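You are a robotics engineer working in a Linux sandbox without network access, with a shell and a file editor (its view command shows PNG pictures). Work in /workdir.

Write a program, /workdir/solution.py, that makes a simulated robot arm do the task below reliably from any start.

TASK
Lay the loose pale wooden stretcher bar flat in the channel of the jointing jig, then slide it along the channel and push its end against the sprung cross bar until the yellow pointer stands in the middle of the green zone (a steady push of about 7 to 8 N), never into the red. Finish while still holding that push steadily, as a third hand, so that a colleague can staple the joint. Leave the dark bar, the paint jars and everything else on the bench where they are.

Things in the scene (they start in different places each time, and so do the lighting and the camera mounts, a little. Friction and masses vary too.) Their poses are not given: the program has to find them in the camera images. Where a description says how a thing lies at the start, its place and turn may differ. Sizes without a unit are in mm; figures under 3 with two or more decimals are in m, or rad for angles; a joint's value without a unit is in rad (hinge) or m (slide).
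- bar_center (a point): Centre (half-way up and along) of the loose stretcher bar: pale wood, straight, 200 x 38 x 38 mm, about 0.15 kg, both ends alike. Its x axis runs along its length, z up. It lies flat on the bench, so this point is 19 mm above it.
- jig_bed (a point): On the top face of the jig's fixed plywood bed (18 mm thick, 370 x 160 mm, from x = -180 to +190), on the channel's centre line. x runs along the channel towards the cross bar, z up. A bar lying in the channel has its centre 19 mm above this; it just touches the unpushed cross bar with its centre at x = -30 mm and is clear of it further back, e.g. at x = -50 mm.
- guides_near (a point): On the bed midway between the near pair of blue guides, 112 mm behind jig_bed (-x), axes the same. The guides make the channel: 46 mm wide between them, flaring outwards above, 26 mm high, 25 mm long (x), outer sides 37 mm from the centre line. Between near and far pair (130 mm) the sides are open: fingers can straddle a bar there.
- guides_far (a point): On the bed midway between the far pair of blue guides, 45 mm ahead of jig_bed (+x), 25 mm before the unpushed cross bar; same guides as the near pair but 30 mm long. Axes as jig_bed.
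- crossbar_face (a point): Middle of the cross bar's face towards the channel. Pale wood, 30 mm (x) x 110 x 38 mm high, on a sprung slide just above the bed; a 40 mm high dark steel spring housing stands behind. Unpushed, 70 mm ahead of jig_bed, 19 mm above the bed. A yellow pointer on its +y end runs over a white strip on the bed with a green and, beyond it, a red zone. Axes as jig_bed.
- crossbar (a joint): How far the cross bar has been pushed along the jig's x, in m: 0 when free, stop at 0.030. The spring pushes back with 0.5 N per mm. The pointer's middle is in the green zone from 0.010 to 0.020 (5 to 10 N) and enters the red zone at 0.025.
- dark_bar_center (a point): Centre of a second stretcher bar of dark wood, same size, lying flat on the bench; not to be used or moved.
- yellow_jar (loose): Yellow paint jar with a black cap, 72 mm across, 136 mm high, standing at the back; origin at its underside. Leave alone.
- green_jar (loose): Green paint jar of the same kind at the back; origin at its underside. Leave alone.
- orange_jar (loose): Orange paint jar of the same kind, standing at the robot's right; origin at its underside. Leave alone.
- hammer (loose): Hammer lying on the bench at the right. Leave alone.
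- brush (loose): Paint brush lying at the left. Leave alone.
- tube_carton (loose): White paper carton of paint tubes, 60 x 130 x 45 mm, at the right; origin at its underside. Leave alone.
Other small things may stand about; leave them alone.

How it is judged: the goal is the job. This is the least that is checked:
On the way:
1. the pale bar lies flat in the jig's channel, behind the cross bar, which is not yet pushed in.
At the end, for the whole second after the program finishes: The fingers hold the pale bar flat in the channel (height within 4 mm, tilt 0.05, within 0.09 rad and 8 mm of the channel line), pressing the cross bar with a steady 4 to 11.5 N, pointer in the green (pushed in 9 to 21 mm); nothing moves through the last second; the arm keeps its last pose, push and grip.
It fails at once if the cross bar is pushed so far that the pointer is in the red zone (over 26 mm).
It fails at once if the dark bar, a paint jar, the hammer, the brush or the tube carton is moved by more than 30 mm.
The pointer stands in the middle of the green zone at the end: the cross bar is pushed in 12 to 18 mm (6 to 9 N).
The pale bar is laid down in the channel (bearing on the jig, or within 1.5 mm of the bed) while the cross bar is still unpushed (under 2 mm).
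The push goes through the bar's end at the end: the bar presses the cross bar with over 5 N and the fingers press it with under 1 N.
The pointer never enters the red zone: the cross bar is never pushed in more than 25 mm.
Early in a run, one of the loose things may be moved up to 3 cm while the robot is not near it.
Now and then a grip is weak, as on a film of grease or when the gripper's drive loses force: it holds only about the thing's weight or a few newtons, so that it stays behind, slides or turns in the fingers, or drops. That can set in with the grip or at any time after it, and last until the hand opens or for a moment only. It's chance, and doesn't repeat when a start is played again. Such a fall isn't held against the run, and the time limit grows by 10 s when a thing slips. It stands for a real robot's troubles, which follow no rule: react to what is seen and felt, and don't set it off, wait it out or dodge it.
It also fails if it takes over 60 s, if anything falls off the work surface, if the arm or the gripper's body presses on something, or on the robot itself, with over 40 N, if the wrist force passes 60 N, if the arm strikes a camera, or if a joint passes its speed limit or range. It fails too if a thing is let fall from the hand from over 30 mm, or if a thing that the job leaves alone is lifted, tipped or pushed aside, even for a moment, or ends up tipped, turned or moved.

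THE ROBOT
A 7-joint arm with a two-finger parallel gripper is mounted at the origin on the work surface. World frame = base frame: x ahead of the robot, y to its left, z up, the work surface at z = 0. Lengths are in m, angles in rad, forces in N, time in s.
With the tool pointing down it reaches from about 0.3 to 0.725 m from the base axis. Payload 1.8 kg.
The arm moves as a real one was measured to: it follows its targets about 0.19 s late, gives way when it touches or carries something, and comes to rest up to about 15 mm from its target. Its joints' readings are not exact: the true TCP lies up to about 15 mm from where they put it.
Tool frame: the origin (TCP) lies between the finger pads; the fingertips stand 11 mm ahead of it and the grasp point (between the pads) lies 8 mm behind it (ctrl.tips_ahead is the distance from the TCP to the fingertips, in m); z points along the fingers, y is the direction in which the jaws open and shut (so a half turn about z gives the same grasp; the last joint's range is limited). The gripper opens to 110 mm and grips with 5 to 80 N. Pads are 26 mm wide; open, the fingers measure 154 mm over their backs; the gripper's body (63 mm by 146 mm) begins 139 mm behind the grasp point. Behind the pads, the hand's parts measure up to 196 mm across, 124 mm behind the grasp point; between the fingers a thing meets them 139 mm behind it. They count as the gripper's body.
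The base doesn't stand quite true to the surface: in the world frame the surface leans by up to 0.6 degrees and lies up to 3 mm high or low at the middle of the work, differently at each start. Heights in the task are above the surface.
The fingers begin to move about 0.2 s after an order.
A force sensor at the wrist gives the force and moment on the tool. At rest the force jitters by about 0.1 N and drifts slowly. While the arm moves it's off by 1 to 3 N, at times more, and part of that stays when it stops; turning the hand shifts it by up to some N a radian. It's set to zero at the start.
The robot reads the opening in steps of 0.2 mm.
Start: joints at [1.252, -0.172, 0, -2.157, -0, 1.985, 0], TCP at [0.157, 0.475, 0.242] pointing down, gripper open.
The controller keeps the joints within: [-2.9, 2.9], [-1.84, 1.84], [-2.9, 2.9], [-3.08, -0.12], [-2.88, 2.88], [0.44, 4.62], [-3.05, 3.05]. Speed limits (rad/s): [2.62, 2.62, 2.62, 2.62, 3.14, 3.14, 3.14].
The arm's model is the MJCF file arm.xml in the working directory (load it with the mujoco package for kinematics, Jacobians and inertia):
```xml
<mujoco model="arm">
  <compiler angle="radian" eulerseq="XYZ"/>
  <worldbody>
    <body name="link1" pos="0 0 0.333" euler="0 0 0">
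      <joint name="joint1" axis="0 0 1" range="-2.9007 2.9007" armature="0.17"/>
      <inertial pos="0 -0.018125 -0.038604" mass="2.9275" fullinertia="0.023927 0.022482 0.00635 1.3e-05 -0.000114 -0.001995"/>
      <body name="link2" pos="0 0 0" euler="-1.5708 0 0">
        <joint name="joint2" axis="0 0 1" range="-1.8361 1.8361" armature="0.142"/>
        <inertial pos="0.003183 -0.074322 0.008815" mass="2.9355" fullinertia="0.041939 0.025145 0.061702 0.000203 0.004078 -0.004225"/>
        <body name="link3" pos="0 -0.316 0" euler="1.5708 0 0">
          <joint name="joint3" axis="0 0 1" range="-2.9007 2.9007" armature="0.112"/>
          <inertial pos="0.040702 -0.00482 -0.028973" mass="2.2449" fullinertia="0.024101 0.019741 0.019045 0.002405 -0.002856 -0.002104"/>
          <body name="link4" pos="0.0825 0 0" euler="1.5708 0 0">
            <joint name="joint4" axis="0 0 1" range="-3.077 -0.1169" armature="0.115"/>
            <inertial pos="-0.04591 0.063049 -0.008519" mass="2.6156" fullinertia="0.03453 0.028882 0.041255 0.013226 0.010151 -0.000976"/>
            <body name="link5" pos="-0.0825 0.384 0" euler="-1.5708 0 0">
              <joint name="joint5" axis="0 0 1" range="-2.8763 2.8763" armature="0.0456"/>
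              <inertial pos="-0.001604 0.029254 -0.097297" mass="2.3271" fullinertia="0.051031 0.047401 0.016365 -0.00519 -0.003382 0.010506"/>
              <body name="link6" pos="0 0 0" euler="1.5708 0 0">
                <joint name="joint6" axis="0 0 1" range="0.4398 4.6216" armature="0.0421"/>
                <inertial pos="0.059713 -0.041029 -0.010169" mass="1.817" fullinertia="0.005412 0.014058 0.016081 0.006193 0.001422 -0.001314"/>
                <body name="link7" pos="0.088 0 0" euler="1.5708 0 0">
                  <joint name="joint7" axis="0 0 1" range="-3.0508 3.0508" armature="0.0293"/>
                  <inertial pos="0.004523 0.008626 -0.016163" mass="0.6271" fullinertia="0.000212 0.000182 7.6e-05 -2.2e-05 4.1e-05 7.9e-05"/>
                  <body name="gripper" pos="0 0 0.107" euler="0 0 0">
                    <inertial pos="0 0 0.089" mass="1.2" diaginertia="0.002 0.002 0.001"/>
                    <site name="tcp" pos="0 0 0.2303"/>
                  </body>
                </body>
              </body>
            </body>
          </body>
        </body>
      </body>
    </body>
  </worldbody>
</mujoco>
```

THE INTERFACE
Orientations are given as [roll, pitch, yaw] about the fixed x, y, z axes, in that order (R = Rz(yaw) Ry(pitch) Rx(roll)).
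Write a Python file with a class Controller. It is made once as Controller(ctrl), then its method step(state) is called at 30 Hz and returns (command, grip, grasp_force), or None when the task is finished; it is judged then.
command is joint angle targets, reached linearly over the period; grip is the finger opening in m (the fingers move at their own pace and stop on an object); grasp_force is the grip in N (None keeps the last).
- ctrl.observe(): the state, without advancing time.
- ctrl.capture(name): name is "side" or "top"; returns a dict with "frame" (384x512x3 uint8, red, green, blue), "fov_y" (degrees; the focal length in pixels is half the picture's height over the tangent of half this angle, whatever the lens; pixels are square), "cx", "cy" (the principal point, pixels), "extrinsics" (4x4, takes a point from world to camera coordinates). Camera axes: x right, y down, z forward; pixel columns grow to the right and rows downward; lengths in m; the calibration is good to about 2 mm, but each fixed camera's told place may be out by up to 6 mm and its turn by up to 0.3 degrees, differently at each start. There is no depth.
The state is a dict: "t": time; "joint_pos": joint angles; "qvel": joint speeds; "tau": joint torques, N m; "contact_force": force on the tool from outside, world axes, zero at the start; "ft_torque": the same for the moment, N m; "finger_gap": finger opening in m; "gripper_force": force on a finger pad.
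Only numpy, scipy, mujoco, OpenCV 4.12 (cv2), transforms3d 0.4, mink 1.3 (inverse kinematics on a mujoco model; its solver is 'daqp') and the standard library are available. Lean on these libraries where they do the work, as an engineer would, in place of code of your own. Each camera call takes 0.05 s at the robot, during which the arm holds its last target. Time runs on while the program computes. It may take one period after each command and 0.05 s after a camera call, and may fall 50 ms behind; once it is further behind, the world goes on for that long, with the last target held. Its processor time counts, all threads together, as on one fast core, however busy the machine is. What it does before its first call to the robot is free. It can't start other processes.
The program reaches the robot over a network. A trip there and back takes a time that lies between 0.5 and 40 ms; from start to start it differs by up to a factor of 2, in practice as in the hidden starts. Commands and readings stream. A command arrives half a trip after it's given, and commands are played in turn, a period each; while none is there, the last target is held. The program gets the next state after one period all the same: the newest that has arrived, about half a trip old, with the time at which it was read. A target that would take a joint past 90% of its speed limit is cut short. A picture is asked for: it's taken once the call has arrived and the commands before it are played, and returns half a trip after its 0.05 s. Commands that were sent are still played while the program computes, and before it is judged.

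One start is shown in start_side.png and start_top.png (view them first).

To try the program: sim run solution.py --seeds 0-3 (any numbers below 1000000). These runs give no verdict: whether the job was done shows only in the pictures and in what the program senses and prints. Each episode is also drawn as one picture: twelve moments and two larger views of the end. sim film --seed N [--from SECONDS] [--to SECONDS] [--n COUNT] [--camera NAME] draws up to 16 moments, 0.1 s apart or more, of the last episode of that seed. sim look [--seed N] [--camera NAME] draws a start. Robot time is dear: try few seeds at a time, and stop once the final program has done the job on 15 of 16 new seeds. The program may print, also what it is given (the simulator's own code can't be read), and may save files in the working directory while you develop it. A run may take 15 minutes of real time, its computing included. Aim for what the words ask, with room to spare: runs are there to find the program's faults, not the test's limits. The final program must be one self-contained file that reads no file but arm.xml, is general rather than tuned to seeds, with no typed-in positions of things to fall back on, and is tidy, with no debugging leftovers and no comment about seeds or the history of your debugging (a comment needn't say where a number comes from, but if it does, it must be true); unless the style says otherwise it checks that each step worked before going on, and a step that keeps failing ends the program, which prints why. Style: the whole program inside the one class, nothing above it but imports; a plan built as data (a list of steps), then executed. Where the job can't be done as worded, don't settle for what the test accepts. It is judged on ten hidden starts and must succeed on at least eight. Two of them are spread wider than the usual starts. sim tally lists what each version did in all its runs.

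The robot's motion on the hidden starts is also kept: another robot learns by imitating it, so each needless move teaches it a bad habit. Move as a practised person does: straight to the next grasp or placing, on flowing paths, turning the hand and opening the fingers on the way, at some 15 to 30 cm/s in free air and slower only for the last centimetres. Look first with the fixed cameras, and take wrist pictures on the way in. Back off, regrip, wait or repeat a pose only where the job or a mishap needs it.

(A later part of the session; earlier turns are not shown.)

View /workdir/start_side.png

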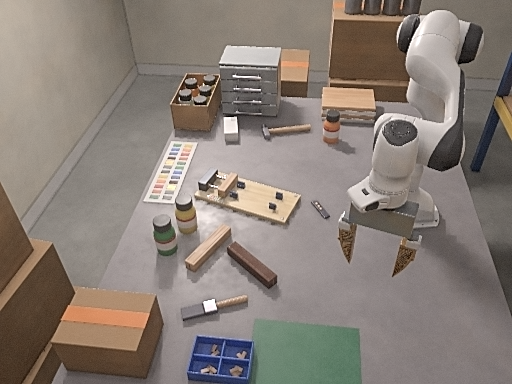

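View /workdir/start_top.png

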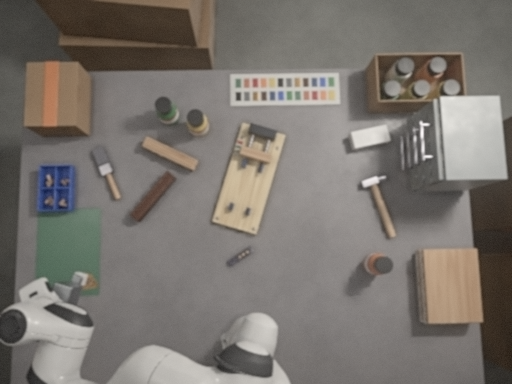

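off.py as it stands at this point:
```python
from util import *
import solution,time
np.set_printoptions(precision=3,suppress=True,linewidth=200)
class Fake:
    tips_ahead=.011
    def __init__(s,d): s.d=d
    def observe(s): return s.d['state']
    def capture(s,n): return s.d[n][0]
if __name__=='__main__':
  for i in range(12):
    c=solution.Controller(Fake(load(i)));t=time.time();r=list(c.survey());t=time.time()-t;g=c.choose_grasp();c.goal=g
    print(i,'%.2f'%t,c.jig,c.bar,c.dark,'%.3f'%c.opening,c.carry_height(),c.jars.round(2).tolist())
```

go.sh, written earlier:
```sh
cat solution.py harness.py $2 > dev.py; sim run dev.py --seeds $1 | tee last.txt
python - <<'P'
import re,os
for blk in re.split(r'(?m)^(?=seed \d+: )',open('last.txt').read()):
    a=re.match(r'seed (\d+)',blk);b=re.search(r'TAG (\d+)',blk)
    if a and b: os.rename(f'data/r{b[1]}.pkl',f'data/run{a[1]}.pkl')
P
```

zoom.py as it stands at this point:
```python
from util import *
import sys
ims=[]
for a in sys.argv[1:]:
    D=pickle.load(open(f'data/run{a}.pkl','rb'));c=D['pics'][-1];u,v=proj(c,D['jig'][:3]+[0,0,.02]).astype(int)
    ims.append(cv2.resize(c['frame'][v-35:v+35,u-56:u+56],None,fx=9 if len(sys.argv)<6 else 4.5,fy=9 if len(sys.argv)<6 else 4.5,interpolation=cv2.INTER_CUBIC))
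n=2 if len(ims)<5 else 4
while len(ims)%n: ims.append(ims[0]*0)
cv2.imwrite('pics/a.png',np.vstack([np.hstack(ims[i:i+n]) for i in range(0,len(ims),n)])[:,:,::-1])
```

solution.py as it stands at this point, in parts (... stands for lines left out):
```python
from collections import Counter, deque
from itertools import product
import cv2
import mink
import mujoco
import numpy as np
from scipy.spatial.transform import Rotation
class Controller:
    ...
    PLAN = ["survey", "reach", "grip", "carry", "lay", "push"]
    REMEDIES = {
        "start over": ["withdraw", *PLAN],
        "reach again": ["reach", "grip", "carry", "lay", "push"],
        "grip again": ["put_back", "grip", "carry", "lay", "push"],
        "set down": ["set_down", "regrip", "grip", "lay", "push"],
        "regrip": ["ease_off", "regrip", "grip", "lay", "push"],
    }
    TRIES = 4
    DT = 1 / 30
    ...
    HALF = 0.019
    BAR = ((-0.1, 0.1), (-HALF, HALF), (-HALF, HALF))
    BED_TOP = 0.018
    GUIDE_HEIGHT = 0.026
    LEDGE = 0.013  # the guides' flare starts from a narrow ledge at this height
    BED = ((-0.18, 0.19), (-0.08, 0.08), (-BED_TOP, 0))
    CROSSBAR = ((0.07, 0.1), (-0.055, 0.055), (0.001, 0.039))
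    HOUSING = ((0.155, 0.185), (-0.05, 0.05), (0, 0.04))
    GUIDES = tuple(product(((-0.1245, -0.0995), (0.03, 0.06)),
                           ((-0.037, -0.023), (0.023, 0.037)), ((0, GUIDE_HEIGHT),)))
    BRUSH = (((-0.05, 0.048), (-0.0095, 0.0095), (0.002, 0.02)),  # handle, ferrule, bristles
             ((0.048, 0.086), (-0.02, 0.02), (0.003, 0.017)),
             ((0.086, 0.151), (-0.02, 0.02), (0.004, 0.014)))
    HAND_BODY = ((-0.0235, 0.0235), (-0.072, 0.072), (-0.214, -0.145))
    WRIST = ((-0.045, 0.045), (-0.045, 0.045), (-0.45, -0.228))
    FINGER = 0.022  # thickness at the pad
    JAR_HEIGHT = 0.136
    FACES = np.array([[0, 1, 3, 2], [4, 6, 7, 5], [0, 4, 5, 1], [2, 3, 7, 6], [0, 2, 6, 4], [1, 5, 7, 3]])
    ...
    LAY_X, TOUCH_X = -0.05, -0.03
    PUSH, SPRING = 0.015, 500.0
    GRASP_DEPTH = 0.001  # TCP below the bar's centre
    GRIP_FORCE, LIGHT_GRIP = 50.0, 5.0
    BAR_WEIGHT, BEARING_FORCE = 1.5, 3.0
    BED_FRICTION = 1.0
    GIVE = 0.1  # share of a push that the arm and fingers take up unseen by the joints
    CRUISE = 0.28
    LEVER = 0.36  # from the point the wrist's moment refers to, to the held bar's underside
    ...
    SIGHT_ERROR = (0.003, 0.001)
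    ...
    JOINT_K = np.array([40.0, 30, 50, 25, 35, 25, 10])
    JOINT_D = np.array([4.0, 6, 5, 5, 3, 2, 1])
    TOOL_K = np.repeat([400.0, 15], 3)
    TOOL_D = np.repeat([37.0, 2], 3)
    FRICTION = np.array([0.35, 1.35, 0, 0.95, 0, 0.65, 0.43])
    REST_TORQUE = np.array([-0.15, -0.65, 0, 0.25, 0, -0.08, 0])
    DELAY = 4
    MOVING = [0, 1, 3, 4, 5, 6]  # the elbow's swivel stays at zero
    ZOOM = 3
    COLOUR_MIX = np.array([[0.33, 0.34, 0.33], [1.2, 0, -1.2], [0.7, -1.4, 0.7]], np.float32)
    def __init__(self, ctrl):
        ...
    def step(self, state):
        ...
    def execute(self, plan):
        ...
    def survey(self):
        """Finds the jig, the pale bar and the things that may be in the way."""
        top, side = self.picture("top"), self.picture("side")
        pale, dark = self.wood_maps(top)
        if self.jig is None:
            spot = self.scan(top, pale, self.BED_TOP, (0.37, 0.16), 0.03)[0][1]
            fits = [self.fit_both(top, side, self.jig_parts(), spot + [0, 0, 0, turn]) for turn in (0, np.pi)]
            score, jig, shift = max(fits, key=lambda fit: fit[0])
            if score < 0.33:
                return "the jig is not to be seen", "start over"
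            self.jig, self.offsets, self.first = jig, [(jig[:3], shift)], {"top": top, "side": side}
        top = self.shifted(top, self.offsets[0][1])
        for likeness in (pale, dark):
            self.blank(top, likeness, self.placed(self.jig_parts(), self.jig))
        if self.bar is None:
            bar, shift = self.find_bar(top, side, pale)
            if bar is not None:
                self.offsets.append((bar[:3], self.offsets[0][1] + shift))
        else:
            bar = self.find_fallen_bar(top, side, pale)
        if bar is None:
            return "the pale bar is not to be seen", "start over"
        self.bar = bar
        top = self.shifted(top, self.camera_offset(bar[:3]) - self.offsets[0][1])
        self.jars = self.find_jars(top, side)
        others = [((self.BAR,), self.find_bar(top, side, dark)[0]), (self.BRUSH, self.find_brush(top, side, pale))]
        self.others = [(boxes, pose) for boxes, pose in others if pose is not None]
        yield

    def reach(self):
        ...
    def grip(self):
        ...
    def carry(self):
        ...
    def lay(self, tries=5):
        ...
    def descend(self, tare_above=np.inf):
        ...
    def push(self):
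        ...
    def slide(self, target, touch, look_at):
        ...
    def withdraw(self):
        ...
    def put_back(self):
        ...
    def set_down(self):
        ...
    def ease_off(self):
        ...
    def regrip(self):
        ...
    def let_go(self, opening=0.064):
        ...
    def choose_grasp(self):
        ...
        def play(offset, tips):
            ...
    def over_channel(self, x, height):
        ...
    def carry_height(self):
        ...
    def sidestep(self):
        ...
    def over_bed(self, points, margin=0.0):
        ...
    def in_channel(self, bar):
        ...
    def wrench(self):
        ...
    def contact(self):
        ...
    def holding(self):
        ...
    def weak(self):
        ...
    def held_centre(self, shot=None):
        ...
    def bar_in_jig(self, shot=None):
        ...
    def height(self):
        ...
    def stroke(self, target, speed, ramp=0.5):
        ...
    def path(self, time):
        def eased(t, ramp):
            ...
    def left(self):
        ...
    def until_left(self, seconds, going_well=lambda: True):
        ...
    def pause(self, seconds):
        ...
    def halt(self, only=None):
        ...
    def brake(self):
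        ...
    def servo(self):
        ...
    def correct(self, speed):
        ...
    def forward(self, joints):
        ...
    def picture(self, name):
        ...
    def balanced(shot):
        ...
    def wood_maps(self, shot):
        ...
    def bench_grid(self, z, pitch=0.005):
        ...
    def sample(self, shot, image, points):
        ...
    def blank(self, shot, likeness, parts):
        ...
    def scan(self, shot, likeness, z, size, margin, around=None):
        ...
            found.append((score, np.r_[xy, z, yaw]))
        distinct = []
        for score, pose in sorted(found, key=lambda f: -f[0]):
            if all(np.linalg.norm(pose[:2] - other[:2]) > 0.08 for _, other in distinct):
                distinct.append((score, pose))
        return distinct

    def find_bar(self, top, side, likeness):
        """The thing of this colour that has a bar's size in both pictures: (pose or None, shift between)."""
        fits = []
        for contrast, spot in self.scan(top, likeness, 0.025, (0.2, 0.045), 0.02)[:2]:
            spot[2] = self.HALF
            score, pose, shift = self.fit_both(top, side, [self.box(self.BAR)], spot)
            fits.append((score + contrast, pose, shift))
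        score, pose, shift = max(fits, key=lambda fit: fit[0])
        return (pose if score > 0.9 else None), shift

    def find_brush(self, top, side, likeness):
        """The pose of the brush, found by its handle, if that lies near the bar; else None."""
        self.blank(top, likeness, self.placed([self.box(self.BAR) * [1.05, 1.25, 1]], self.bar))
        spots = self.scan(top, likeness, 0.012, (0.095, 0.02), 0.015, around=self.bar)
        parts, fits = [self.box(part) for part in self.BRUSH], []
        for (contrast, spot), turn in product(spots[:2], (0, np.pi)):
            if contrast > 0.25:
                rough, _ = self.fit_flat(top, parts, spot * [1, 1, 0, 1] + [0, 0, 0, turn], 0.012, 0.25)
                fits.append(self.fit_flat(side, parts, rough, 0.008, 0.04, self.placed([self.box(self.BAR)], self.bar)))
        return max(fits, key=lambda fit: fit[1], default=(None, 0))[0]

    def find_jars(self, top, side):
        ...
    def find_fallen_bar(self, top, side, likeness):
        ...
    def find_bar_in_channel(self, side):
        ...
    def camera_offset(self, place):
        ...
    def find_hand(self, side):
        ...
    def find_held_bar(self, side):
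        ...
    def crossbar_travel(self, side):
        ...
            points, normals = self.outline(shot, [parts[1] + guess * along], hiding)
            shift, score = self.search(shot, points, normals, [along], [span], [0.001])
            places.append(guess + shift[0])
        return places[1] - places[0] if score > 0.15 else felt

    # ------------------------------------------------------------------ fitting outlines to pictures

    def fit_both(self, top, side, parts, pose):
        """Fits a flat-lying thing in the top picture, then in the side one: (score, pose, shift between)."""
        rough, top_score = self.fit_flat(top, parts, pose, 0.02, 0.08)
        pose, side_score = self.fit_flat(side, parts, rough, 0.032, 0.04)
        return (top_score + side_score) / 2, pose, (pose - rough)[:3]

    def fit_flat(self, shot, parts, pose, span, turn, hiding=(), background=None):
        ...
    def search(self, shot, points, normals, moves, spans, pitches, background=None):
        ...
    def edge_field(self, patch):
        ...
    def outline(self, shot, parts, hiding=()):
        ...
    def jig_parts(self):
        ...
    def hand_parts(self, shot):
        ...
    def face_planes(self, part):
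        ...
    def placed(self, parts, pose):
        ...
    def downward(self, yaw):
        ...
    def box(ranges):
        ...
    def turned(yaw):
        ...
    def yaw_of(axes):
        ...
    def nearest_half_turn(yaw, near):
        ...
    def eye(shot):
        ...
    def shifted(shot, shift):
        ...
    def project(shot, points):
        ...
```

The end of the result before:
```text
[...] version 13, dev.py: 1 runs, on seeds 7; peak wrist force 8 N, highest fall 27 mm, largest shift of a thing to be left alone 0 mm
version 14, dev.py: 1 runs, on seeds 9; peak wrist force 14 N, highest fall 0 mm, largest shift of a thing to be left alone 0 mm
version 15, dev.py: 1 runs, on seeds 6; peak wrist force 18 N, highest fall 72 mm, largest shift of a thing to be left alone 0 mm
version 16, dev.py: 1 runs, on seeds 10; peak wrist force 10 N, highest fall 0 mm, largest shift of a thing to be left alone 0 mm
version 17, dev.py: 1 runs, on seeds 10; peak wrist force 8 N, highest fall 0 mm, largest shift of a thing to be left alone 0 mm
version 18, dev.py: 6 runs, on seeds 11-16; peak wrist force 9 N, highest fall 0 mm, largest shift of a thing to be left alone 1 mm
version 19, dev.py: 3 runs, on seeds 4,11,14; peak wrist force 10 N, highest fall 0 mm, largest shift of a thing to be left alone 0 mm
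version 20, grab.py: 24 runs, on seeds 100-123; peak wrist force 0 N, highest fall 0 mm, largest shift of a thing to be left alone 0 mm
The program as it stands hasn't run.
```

```bash
cd /workdir; cat > e.py <<'E'
exec(open('ed.py').read())
rep("bar, shift = self.find_bar(top, side, pale)","bar, shift = self.find_bar(top, side, pale, 0.9)")
rep("""        others = [((self.BAR,), self.find_bar(top, side, dark)[0]), (self.BRUSH, self.find_brush(top, side, pale))]
        self.others = [(boxes, pose) for boxes, pose in others if pose is not None]
""","""        self.blank(top, pale, self.placed([self.box(self.BAR) * [1.05, 1.25, 1]], bar))
        dark_bar, _ = self.find_bar(top, side, dark, 0.65)
        if dark_bar is not None:
            self.blank(top, pale, self.placed([self.box(self.BAR)], dark_bar))
        others = [((self.BAR,), dark_bar), (self.BRUSH, self.find_brush(top, side, pale))]
        self.others = [(boxes, pose) for boxes, pose in others if pose is not None]
""")
rep("""        self.blank(top, likeness, self.placed([self.box(self.BAR) * [1.05, 1.25, 1]], self.bar))
        spots = self.scan""","        spots = self.scan")
rep("def find_bar(self, top, side, likeness):","def find_bar(self, top, side, likeness, least_score):")
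rep("return (pose if score > 0.9 else None), shift","return (pose if score > least_score else None), shift")
rep("fits = [self.fit_both(top, side, self.jig_parts(), spot + [0, 0, 0, turn]) for turn in (0, np.pi)]","fits = [self.fit_both(top, side, self.jig_parts(), spot + [0, 0, 0, turn], 0.044) for turn in (0, np.pi)]")
rep("self.fit_both(top, side, [self.box(self.BAR)], spot)","self.fit_both(top, side, [self.box(self.BAR)], spot, 0.032)")
rep("def fit_both(self, top, side, parts, pose):","def fit_both(self, top, side, parts, pose, span):")
rep("self.fit_flat(side, parts, rough, 0.032, 0.04)","self.fit_flat(side, parts, rough, span, 0.04)")
save()
E
python e.py
cat > t11.py <<'E'
from off import *
ims=[]
for i in list(range(12))+list(range(100,124)):
    d=load(i);c=solution.Controller(Fake(d))
    sc=[]
    fb=c.fit_flat
    t=time.time();r=list(c.survey());t=time.time()-t;sh=c.first['side'];im=cv2.resize(sh['frame'],None,fx=2,fy=2);c.goal=c.choose_grasp()
    print(i,'%.2f'%t,len(c.others),c.offsets[0][1]*1e3,c.carry_height(),round(c.opening,3),(c.goal-c.bar)[:3], [round(c.fit_flat(sh,[c.box(x) for x in b],p,.004,.03)[1],2) for b,p in c.others])
    for b,p,col in [(b,p,(0,255,0)) for b,p in c.others]+[((c.BAR,),c.bar,(255,0,0)),((c.BED,c.CROSSBAR),c.jig,(0,0,255))]:
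      for u,v in ((c.project(sh,c.outline(sh,c.placed([c.box(x) for x in b],p))[0])+.5)*2).astype(int): cv2.circle(im,(int(u),int(v)),1,col)
    im=cv2.resize(im[250:720,150:880],None,fx=.5,fy=.5,interpolation=cv2.INTER_AREA);cv2.putText(im,str(i),(5,15),0,.5,(255,255,0))
    ims.append(im)
cv2.imwrite('pics/a.png',np.vstack([np.hstack(ims[i:i+4]) for i in range(12,36,4)])[:,:,::-1])
E
python t11.py
```

View /workdir/pics/a.png

```text
0 0.41 2 [-9.92  8.64  0.  ] 0.095 0.078 [ 0.     0.    -0.001] [0.67, 0.51]
1 0.36 2 [ 2.4  -9.12  0.  ] 0.095 0.078 [ 0.     0.    -0.001] [0.61, 0.57]
2 0.34 2 [ 3.04 11.36  0.  ] 0.095 0.078 [ 0.     0.    -0.001] [0.58, 0.53]
3 0.34 2 [-1.76  0.64  0.  ] 0.095 0.078 [ 0.     0.    -0.001] [0.62, 0.5]
4 0.35 2 [5.6  7.04 0.  ] 0.095 0.078 [ 0.     0.    -0.001] [0.6, 0.52]
5 0.34 1 [2.08 7.36 0.  ] 0.095 0.078 [ 0.     0.    -0.001] [0.69]
6 0.33 1 [0.96 0.96 0.  ] 0.095 0.078 [ 0.     0.    -0.001] [0.69]
7 0.35 2 [4.32 3.68 0.  ] 0.095 0.078 [ 0.     0.    -0.001] [0.75, 0.53]
8 0.36 2 [-4.   -7.36  0.  ] 0.095 0.078 [ 0.     0.    -0.001] [0.62, 0.23]
9 0.38 2 [-3.04 17.76  0.  ] 0.095 0.072 [ 0.     0.    -0.001] [0.59, 0.5]
10 0.37 2 [-2.24 12.96  0.  ] 0.095 0.078 [ 0.     0.    -0.001] [0.49, 0.49]
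11 0.41 2 [13.92  0.64  0.  ] 0.095 0.078 [ 0.     0.    -0.001] [0.56, 0.49]
100 0.43 2 [ 4.   14.08  0.  ] 0.166 0.078 [ 0.     0.    -0.001] [0.59, 0.26]
101 0.44 2 [ 0.96 -6.72  0.  ] 0.095 0.078 [ 0.     0.    -0.001] [0.66, 0.52]
102 0.36 2 [ -4.   -16.32   0.  ] 0.095 0.078 [ 0.     0.    -0.001] [0.57, 0.52]
103 0.35 1 [-4.64 -2.56  0.  ] 0.095 0.078 [ 0.     0.    -0.001] [0.66]
104 0.34 1 [ 1.28 -4.16  0.  ] 0.095 0.078 [ 0.     0.    -0.001] [0.67]
105 0.32 1 [-12.64 -16.8    0.  ] 0.095 0.078 [ 0.     0.    -0.001] [0.67]
106 0.35 2 [ 4.64 -1.6   0.  ] 0.166 0.078 [ 0.     0.    -0.001] [0.67, 0.22]
107 0.39 2 [ 0.64 10.08  0.  ] 0.095 0.078 [ 0.     0.    -0.001] [0.71, 0.51]
108 0.33 2 [ 4.96 11.52  0.  ] 0.095 0.07 [ 0.     0.    -0.001] [0.7, 0.55]
109 0.36 2 [-1.6 17.6  0. ] 0.095 0.078 [ 0.     0.    -0.001] [0.63, 0.54]
110 0.34 1 [ 22.88 -27.52   0.  ] 0.095 0.078 [ 0.     0.    -0.001] [0.68]
111 0.47 2 [8.96 2.72 0.  ] 0.095 0.078 [ 0.     0.    -0.001] [0.66, 0.12]
112 0.48 2 [ -4.   -14.56   0.  ] 0.095 0.078 [ 0.     0.    -0.001] [0.72, 0.56]
113 0.42 2 [ 1.6  -3.68  0.  ] 0.095 0.078 [ 0.     0.    -0.001] [0.67, 0.53]
114 0.35 2 [1.28 8.   0.  ] 0.095 0.078 [ 0.     0.    -0.001] [0.62, 0.27]
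115 0.36 2 [ 0.64 -0.96  0.  ] 0.095 0.078 [ 0.     0.    -0.001] [0.63, 0.53]
116 0.38 2 [ 6.24 -8.    0.  ] 0.095 0.078 [ 0.     0.    -0.001] [0.67, 0.53]
117 0.38 2 [-1.6   4.32  0.  ] 0.095 0.06 [ 0.012  0.022 -0.001] [0.67, 0.57]
118 0.33 1 [ 3.04 -0.64  0.  ] 0.095 0.078 [ 0.     0.    -0.001] [0.61]
119 0.33 1 [-2.24 11.68  0.  ] 0.095 0.078 [ 0.     0.    -0.001] [0.63]
120 0.35 2 [ 4.96 10.08  0.  ] 0.095 0.078 [ 0.     0.    -0.001] [0.62, 0.14]
121 0.35 2 [15.04 15.84  0.  ] 0.095 0.078 [ 0.     0.    -0.001] [0.65, 0.54]
122 0.34 1 [  9.28 -10.56   0.  ] 0.166 0.078 [ 0.     0.    -0.001] [0.62]
123 0.36 2 [-7.68 -8.32  0.  ] 0.095 0.075 [ 0.     0.    -0.001] [0.64, 0.53]
```

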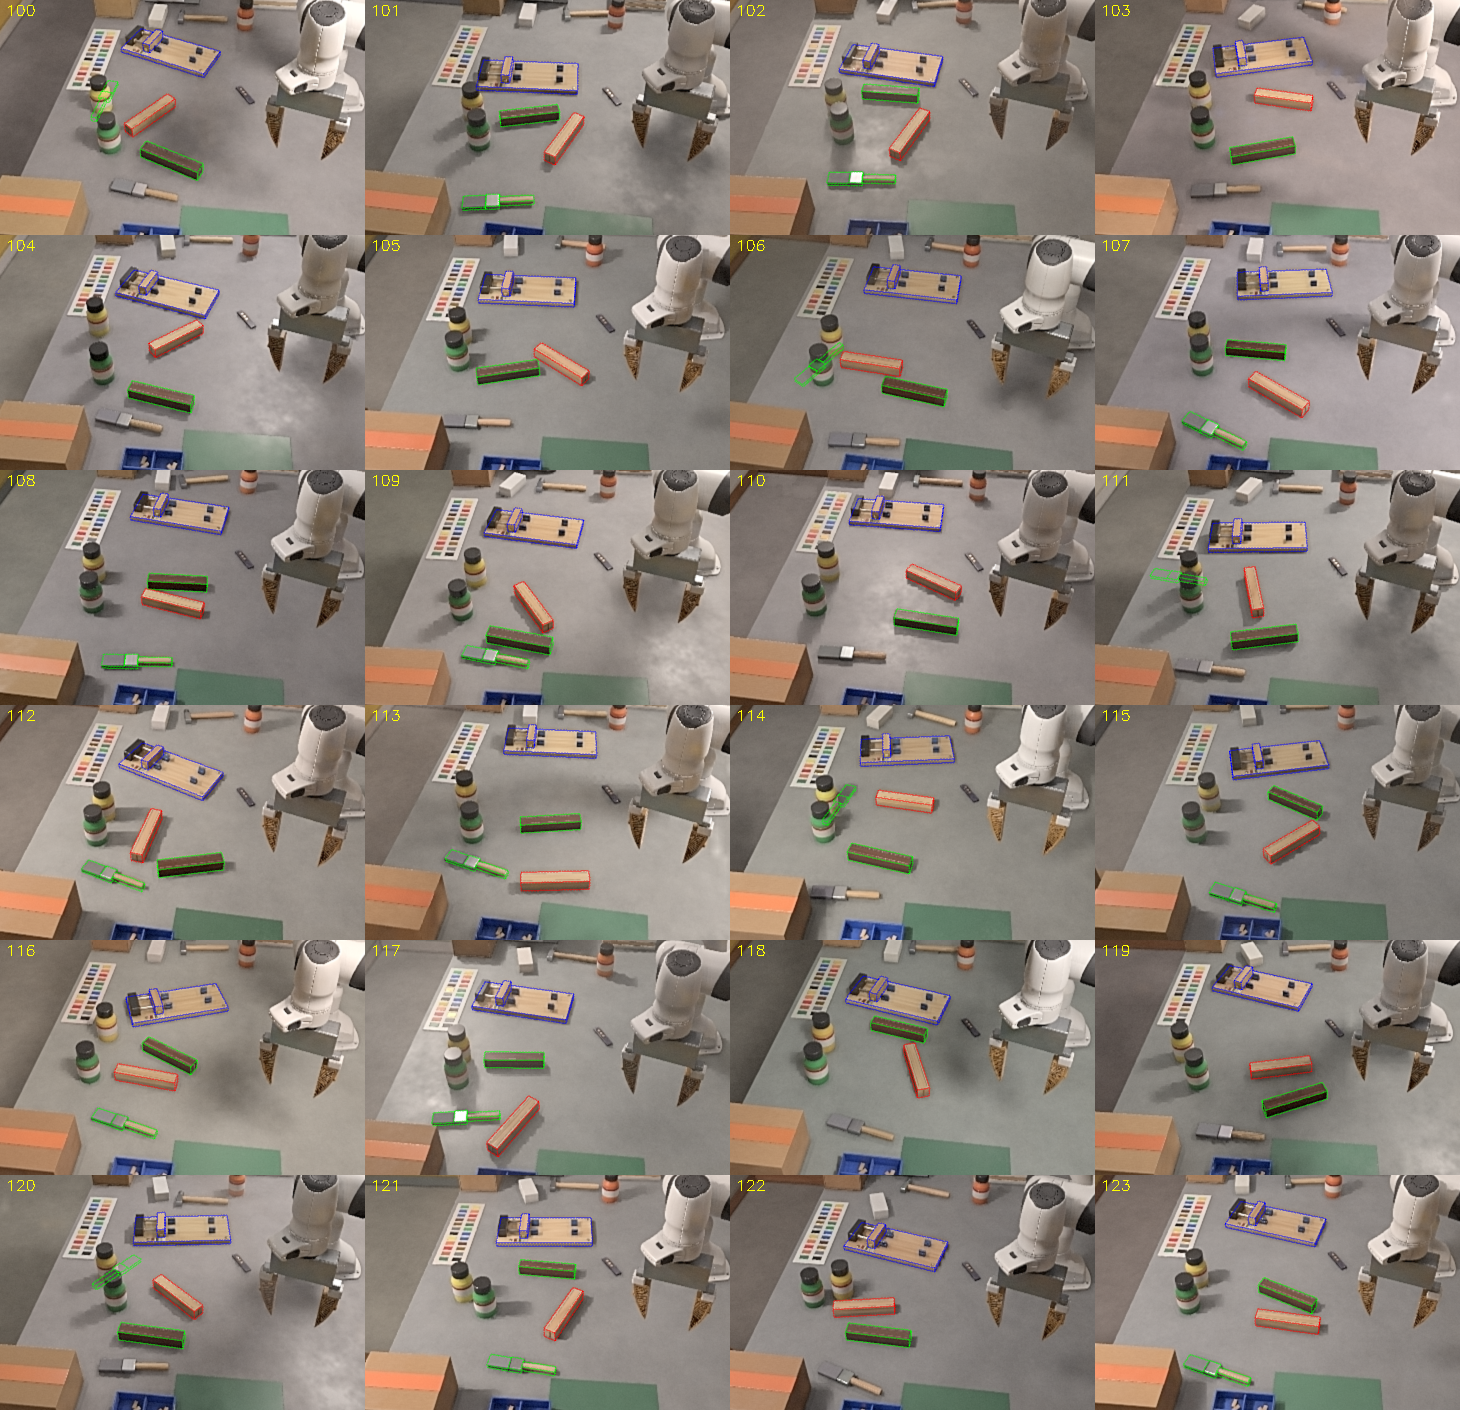

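```bash
cd /workdir; cat > e.py <<'E'
exec(open('ed.py').read())
rep("""        return max(fits, key=lambda fit: fit[1], default=(None, 0))[0]
""","""        pose, score = max(fits, key=lambda fit: fit[1], default=(None, 0))
        return pose if score > 0.35 else None
""")
save()
E
python e.py; bash go.sh 13,117,122 | grep -v TAG; sim tally | tail -3
```

```text
seed 13: ran (13.28 s, 0.36 s of it while the program computed)
  peaks (forces smoothed over 0.04 s; joint_speed as a share of its limit): {'wrist_N': 9.27, 'joint_speed': 0.25}
  printed:
    0.53 survey  bias [0. 0. 0.] inhand [0. 0. 0.] open 110
       fit reach [ 0.  -6.7] 0.40
       fit reach [ -6.4 -26.4   0. ] 0.56
       fit reach [-1.3 -0.6  0. ] 0.58
       fit reach [  0.    4.6 -30.4] 0.43
    3.52 reach  bias [-13.   -1.4  -4.2] inhand [0. 0. 0.] open 78
    3.96 grip  bias [-13.   -1.4  -4.2] inhand [-0.9  0.  14.9] open 0
       fit carry [-4.2 -4.2] 0.33
       fit carry [1.2 3.6 0. ] 0.48
    7.43 carry  bias [-6.5  7.9 -3.2] inhand [-0.9  0.  14.9] open 0 bar [-45.9  13.9  75. ] F [-0.3  1.3  0.1]
    9.10 lay  bias [-6.5  7.9 -3.2] inhand [-0.9  0.  14.9] open 0 bar [-49.3  -0.   17.3] F [-0.6  0.3  3.7]
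       fit push [-0.2] 0.49
       10.37 travel 3.7 x [-23.4  -2.2  17.3] F [-2.2 -0.1  2.7]
       fit push [0.] 0.45
       11.83 travel 15.2 x [-10.5  -2.8  17.5] F [-7.9 -0.1  3.4]
    11.83 push  bias [-6.5  7.9 -3.2] inhand [-0.9  0.  14.9] open 0 bar [-10.5  -2.8  17.5] F [-7.9 -0.1  3.4]
seed 117: ran (14.12 s, 0.27 s of it while the program computed)
  peaks (forces smoothed over 0.04 s; joint_speed as a share of its limit): {'wrist_N': 9.46, 'joint_speed': 0.3}
  printed:
    0.44 survey  bias [0. 0. 0.] inhand [0. 0. 0.] open 110
       fit reach [  8.5 -10.3] 0.35
       fit reach [ -3.4 -25.6   0. ] 0.53
       fit reach [0.6 0.6 6.4] 0.70
       fit reach [ 0.  -1.4  8. ] 0.57
    3.95 reach  bias [-10.5   2.3  -6.3] inhand [0. 0. 0.] open 78
    4.38 grip  bias [-10.5   2.3  -6.3] inhand [14.7 -0.   2.7] open 0
       fit carry [ 6.  -6.2] 0.39
       fit carry [0. 6. 0.] 0.58
    7.69 carry  bias [-9.  14.4 -5.3] inhand [14.7 -0.   2.7] open 0 bar [-49.9  15.2  75.1] F [-0.2  1.2 -0.3]
       sidestep [-47.1  -0.5  35.5] [ -0.1  -0.2   2.8   9.3 -22.5  -0.6] [-0.8 -6.6  2.  -0.6]
    10.12 lay  bias [-9.  14.4 -5.3] inhand [14.7 -0.   2.7] open 0 bar [-46.2  -6.8  22.2] F [-0.5 -0.1  2.6]
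       fit push [-0.8] 0.44
       11.39 travel 6.5 x [-23.1  -7.8  17.9] F [-3.3  0.7  2.6]
       fit push [-0.2] 0.54
       12.67 travel 16.3 x [-12.5  -7.8  18.1] F [-8.   0.7  3.8]
    12.67 push  bias [-9.  14.4 -5.3] inhand [14.7 -0.   2.7] open 0 bar [-12.5  -7.8  18.1] F [-8.   0.7  3.8]
seed 122: ran (14.69 s, 0.37 s of it while the program computed)
  peaks (forces smoothed over 0.04 s; joint_speed as a share of its limit): {'wrist_N': 10.1, 'joint_speed': 0.28}
  printed:
    0.54 survey  bias [0. 0. 0.] inhand [0. 0. 0.] open 110
       fit reach [16.2 -4.2] 0.51
       fit reach [ 3. 23.  0.] 0.61
       fit reach [ 0.6  0.  -6.4] 0.62
    4.33 reach  bias [ -8.4 -12.2  -3. ] inhand [0. 0. 0.] open 61
    4.72 grip  bias [ -8.4 -12.2  -3. ] inhand [4.7 0.  1.8] open 0
       fit carry [14. -1.] 0.50
       fit carry [ -1.8   5.4 -11.2] 0.43
    8.07 carry  bias [-7.3 -6.8 -2. ] inhand [4.7 0.  1.8] open 0 bar [-50.8   9.2  79.5] F [-0.6  0.1 -0.9]
    9.68 lay  bias [-7.3 -6.8 -2. ] inhand [4.7 0.  1.8] open 0 bar [-49.   -0.   19.5] F [-1.   0.2  4.8]
       fit push [-3.3] 0.49
       11.07 travel 6.5 x [-23.5   0.1  19.9] F [-4.6  0.   3.8]
       fit push [0.1] 0.49
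       12.18 travel 18.1 x [-13.5   0.2  20.1] F [-8.7  0.   3.6]
       fit push [-0.6] 0.50
       13.22 travel 14.1 x [-16.8  -0.1  20.1] F [-7.   1.3  3.9]
    13.22 push  bias [-7.3 -6.8 -2. ] inhand [4.7 0.  1.8] open 0 bar [-16.8  -0.1  20.1] F [-7.   1.3  3.9]
seed 13 drawn, picture: /workdir/pics/film_75_13.png
seed 117 drawn, picture: /workdir/pics/film_75_117.png
seed 122 drawn, picture: /workdir/pics/film_75_122.png
3 run
version 20, grab.py: 24 runs, on seeds 100-123; peak wrist force 0 N, highest fall 0 mm, largest shift of a thing to be left alone 0 mm
version 21, dev.py: 3 runs, on seeds 13,117,122; peak wrist force 10 N, highest fall 0 mm, largest shift of a thing to be left alone 0 mm
The program as it stands hasn't run.
```

View /workdir/pics/film_75_122.png

```bash
cd /workdir; cat zoom.py inj.py; python zoom.py 13 117 122
```

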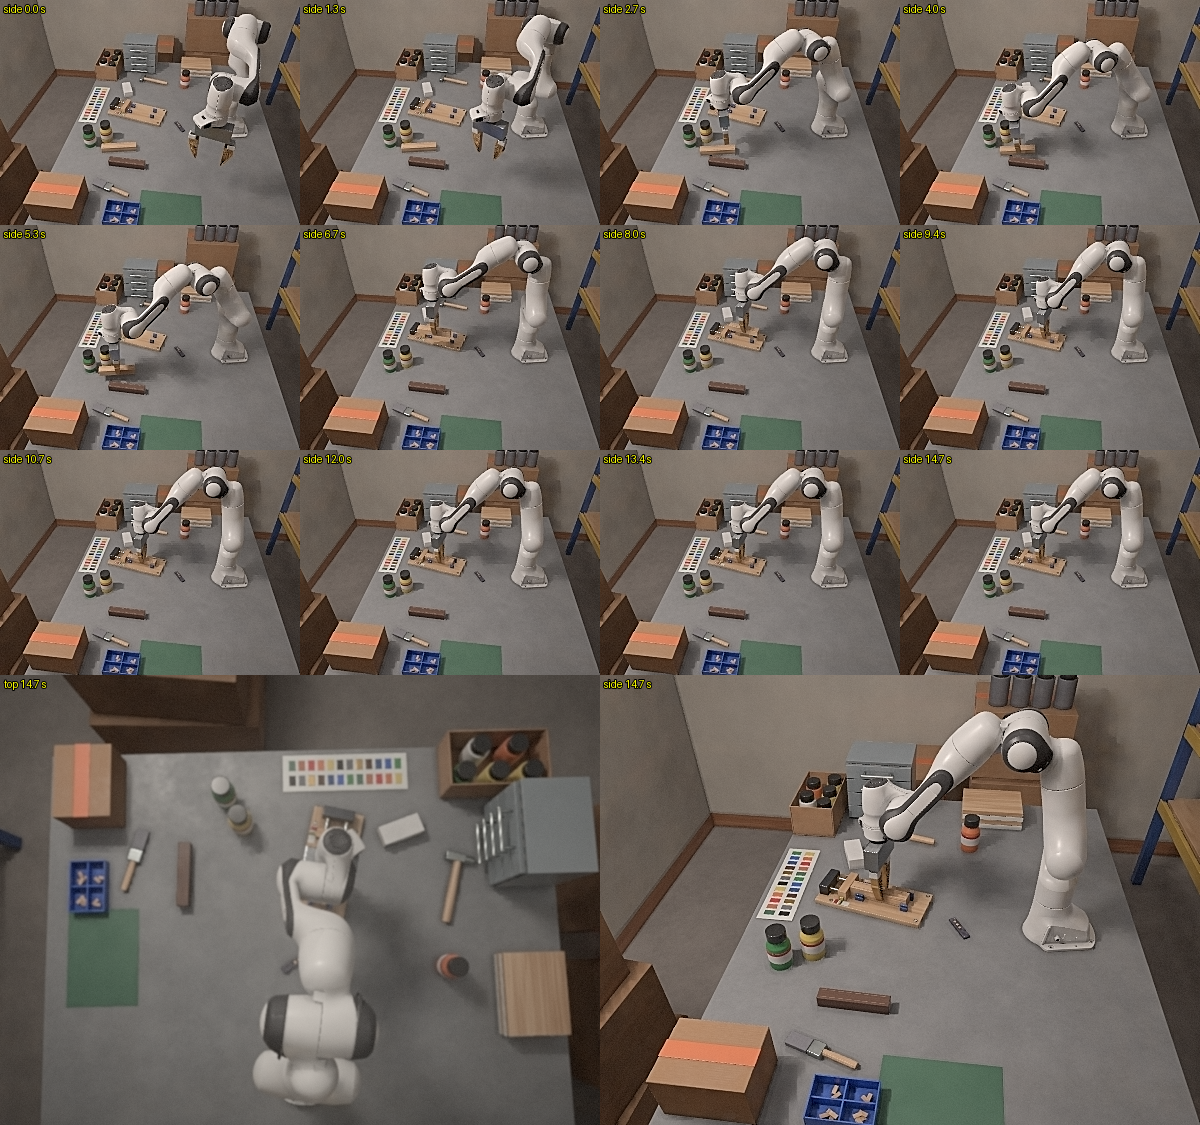

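```text
from util import *
import sys
ims=[]
for a in sys.argv[1:]:
    D=pickle.load(open(f'data/run{a}.pkl','rb'));c=D['pics'][-1];u,v=proj(c,D['jig'][:3]+[0,0,.02]).astype(int)
    ims.append(cv2.resize(c['frame'][v-35:v+35,u-56:u+56],None,fx=9 if len(sys.argv)<6 else 4.5,fy=9 if len(sys.argv)<6 else 4.5,interpolation=cv2.INTER_CUBIC))
n=2 if len(ims)<5 else 4
while len(ims)%n: ims.append(ims[0]*0)
cv2.imwrite('pics/a.png',np.vstack([np.hstack(ims[i:i+n]) for i in range(0,len(ims),n)])[:,:,::-1])

B2=Controller
class Controller(B2):
    done=False;n=0
    def step(s,st):
        r=B2.step(s,st)
        if r is None: return r
        q,g,f=r
        if s.jig is not None and not s.done:
            bj=s.bar_in_jig()
            if MODE=='drop' and s.phase=='carry' and bj[1]<Y and s.holding(): s.done=True;s.n=12
            if MODE=='push' and s.phase=='push' and bj[0]>-.024: s.done=True;s.n=999
            if MODE=='turn' and s.phase=='carry' and bj[1]<Y: s.done=True;s.n=9
        if s.n>0:
            s.n-=1
            if MODE=='drop': g=.045
            if MODE=='push':
                g=.0385
                if s.opening>0: s.n=0
            if MODE=='turn': g=.0379;f=5
        return q,g,f
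    def choose_grasp(s):
        g=B2.choose_grasp(s)
        if MODE=='turn' and not s.done: g[:3]+=s.turned(g[3])[:,0]*.015
        return g
```

```bash
cd /workdir; . fn.sh; inj drop 0.25 6; inj drop 0.03 8; inj turn 0.25 10; sim tally | tail -5
```

```text
seed 6: ran (22.04 s, 1.17 s of it while the program computed)
    0.38 survey  bias [0. 0. 0.] inhand [0. 0. 0.] open 110
       fit reach [10.2 -1.2] 0.53
       fit reach [0.6 0.6 0. ] 0.52
       fit reach [0. 0. 0.] 0.68
    3.45 reach  bias [-7.2  2.3 -0.8] inhand [0. 0. 0.] open 78
    3.88 grip  bias [-7.2  2.3 -0.8] inhand [-0.6 -0.   2.9] open 0
    5.68 carry ('the bar slipped out of the fingers', 'start over') bias [-7.2  2.3 -0.8] inhand [-0.6 -0.   2.9] open 0 bar [-57.3 165.2  91.8] F [0.1 0.5 1.3]
    Step 'carry' failed: the bar slipped out of the fingers. Remedy: start over.
    9.35 withdraw  bias [-7.2  2.3 -0.8] inhand [-0.6 -0.   2.9] open 64
       fallen [ -57.8  132.4    1.  -120. ]
    10.47 survey  bias [-7.2  2.3 -0.8] inhand [-0.6 -0.   2.9] open 64
       fit reach [ 6.5 -0.8] 0.49
       fit reach [  0.   1. -16.] 0.57
    14.27 reach  bias [-5.4  1.2 -0.7] inhand [-0.6 -0.   2.9] open 78
    14.70 grip  bias [-5.4  1.2 -0.7] inhand [-0.2 -0.  16.1] open 0
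       fit carry [ 3.7 -3.7] 0.46
       fit carry [2.3 0.  0. ] 0.50
    16.53 carry  bias [-1.5  9.2  0.3] inhand [-0.2 -0.  16.1] open 0 bar [-46.8  10.7  75.2] F [ 0.3  1.1 -0.6]
    18.10 lay  bias [-1.5  9.2  0.3] inhand [-0.2 -0.  16.1] open 0 bar [-49.3  -0.1  20.2] F [-1.   1.1  4.5]
       fit push [0.2] 0.50
       19.40 travel 7.1 x [-23.2  -0.3  20.3] F [-3.6  1.   3.4]
       fit push [1.4] 0.45
       20.60 travel 16.4 x [-13.8  -0.3  20.4] F [-7.6  0.9  3.3]
    20.60 push  bias [-1.5  9.2  0.3] inhand [-0.2 -0.  16.1] open 0 bar [-13.8  -0.3  20.4] F [-7.6  0.9  3.3]
1 run
seed 8: ran (24.42 s, 1.53 s of it while the program computed)
    0.59 survey  bias [0. 0. 0.] inhand [0. 0. 0.] open 110
       fit reach [ 5.5 -3. ] 0.42
       fit reach [15.   3.   6.4] 0.56
       fit reach [0.  0.6 3.2] 0.60
    4.13 reach  bias [-10.7  -4.8  -2.2] inhand [0. 0. 0.] open 78
    4.57 grip  bias [-10.7  -4.8  -2.2] inhand [0.3 0.  1.9] open 0
    6.83 carry ('the bar slipped out of the fingers', 'start over') bias [-10.7  -4.8  -2.2] inhand [0.3 0.  1.9] open 0 bar [-48.2   4.   88.2] F [-0.6 -0.1  0.7]
    Step 'carry' failed: the bar slipped out of the fingers. Remedy: start over.
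    10.80 withdraw  bias [-10.7  -4.8  -2.2] inhand [0.3 0.  1.9] open 64
       fallen [-47.    3.1  19.   22.4]
    12.12 survey  bias [-10.7  -4.8  -2.2] inhand [0.3 0.  1.9] open 64
       fit reach [ 3.  -2.5] 0.48
    16.30 reach  bias [-7.2 -5.9 -2. ] inhand [0.3 0.  1.9] open 78
    16.73 grip  bias [-7.2 -5.9 -2. ] inhand [ 1.8 -0.   2.9] open 0
    16.73 carry  bias [-7.2 -5.9 -2. ] inhand [ 1.8 -0.   2.9] open 0 bar [-46.8  -5.4  19.1] F [ 0.7 -2.   1.4]
    16.90 lay  bias [-7.2 -5.9 -2. ] inhand [ 1.8 -0.   2.9] open 0 bar [-47.1  -5.3  18.7] F [-0.8 -1.   4.1]
       fit push [-2.4] 0.54
       18.13 travel -0.6 x [-23.4  -7.2  13.2] F [-0.8  0.6  0.9]
       fit push [-1.8] 0.52
       18.68 travel 5.6 x [-8.6 -6.2 14.3] F [-3.6  0.7  0. ]
    18.68 push ('the bar slides in the fingers', 'regrip') bias [-7.2 -5.9 -2. ] inhand [ 1.8 -0.   2.9] open 0 bar [-8.6 -6.2 14.3] F [-3.6  0.7  0. ]
    Step 'push' failed: the bar slides in the fingers. Remedy: regrip.
    19.36 ease_off  bias [-7.2 -5.9 -2. ] inhand [ 1.8 -0.   2.9] open 0
       fit regrip [18.   0.3] 0.41
    20.41 regrip  bias [-7.2 -5.9 -2. ] inhand [ 1.8 -0.   2.9] open 64
    20.81 grip  bias [-7.2 -5.9 -2. ] inhand [ 3.5 -0.  -0.7] open 0
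    21.21 lay  bias [-7.2 -5.9 -2. ] inhand [ 3.5 -0.  -0.7] open 0 bar [-30.1  -4.1  18.7] F [-2.9  0.4  6.1]
       fit push [-4.2] 0.50
       21.98 travel 7.2 x [-23.7  -5.4  18.8] F [-5.6  0.8  4.6]
       fit push [-2.8] 0.46
       22.96 travel 16.4 x [-14.3  -6.2  19. ] F [-9.5  1.4  4.7]
    22.96 push  bias [-7.2 -5.9 -2. ] inhand [ 3.5 -0.  -0.7] open 0 bar [-14.3  -6.2  19. ] F [-9.5  1.4  4.7]
1 run
seed 10: ran (12.89 s, 0.37 s of it while the program computed)
    0.54 survey  bias [0. 0. 0.] inhand [0. 0. 0.] open 110
       fit reach [ 6.5 -3.7] 0.37
       fit reach [ 0.2 -1.  17.6] 0.43
       fit reach [ 0.6 -0.6  6.4] 0.54
       fit reach [0.6 0.6 0. ] 0.48
    3.39 reach  bias [-10.    8.5  -2.4] inhand [0. 0. 0.] open 78
    3.86 grip  bias [-10.    8.5  -2.4] inhand [-15.4   0.    1.7] open 0
       fit carry [ 1.8 -3.5] 0.35
       fit carry [-2.3  3.  -0.8] 0.40
    7.07 carry  bias [-7.  20.8 -1.4] inhand [-15.4   0.    1.7] open 0 bar [-50.6  14.7  75.2] F [-0.3  1.3 -0.4]
    8.73 lay  bias [-7.  20.8 -1.4] inhand [-15.4   0.    1.7] open 0 bar [-49.3  -0.3  17.2] F [-0.9  0.5  5.8]
       fit push [-0.2] 0.47
       10.03 travel 5.8 x [-23.8  -0.4  17.4] F [-3.5  0.2  3.4]
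       fit push [0.8] 0.45
       11.42 travel 14.6 x [-13.1  -0.5  17.5] F [-7.4 -0.1  2.9]
    11.42 push  bias [-7.  20.8 -1.4] inhand [-15.4   0.    1.7] open 0 bar [-13.1  -0.5  17.5] F [-7.4 -0.1  2.9]
1 run
version 21, dev.py: 3 runs, on seeds 13,117,122; peak wrist force 10 N, highest fall 0 mm, largest shift of a thing to be left alone 0 mm
version 22, dev.py: 1 runs, on seeds 6; peak wrist force 9 N, highest fall 67 mm, largest shift of a thing to be left alone 0 mm
version 23, dev.py: 1 runs, on seeds 8; peak wrist force 11 N, highest fall 38 mm, largest shift of a thing to be left alone 0 mm
version 24, dev.py: 1 runs, on seeds 10; peak wrist force 9 N, highest fall 0 mm, largest shift of a thing to be left alone 0 mm
The program as it stands hasn't run.
```

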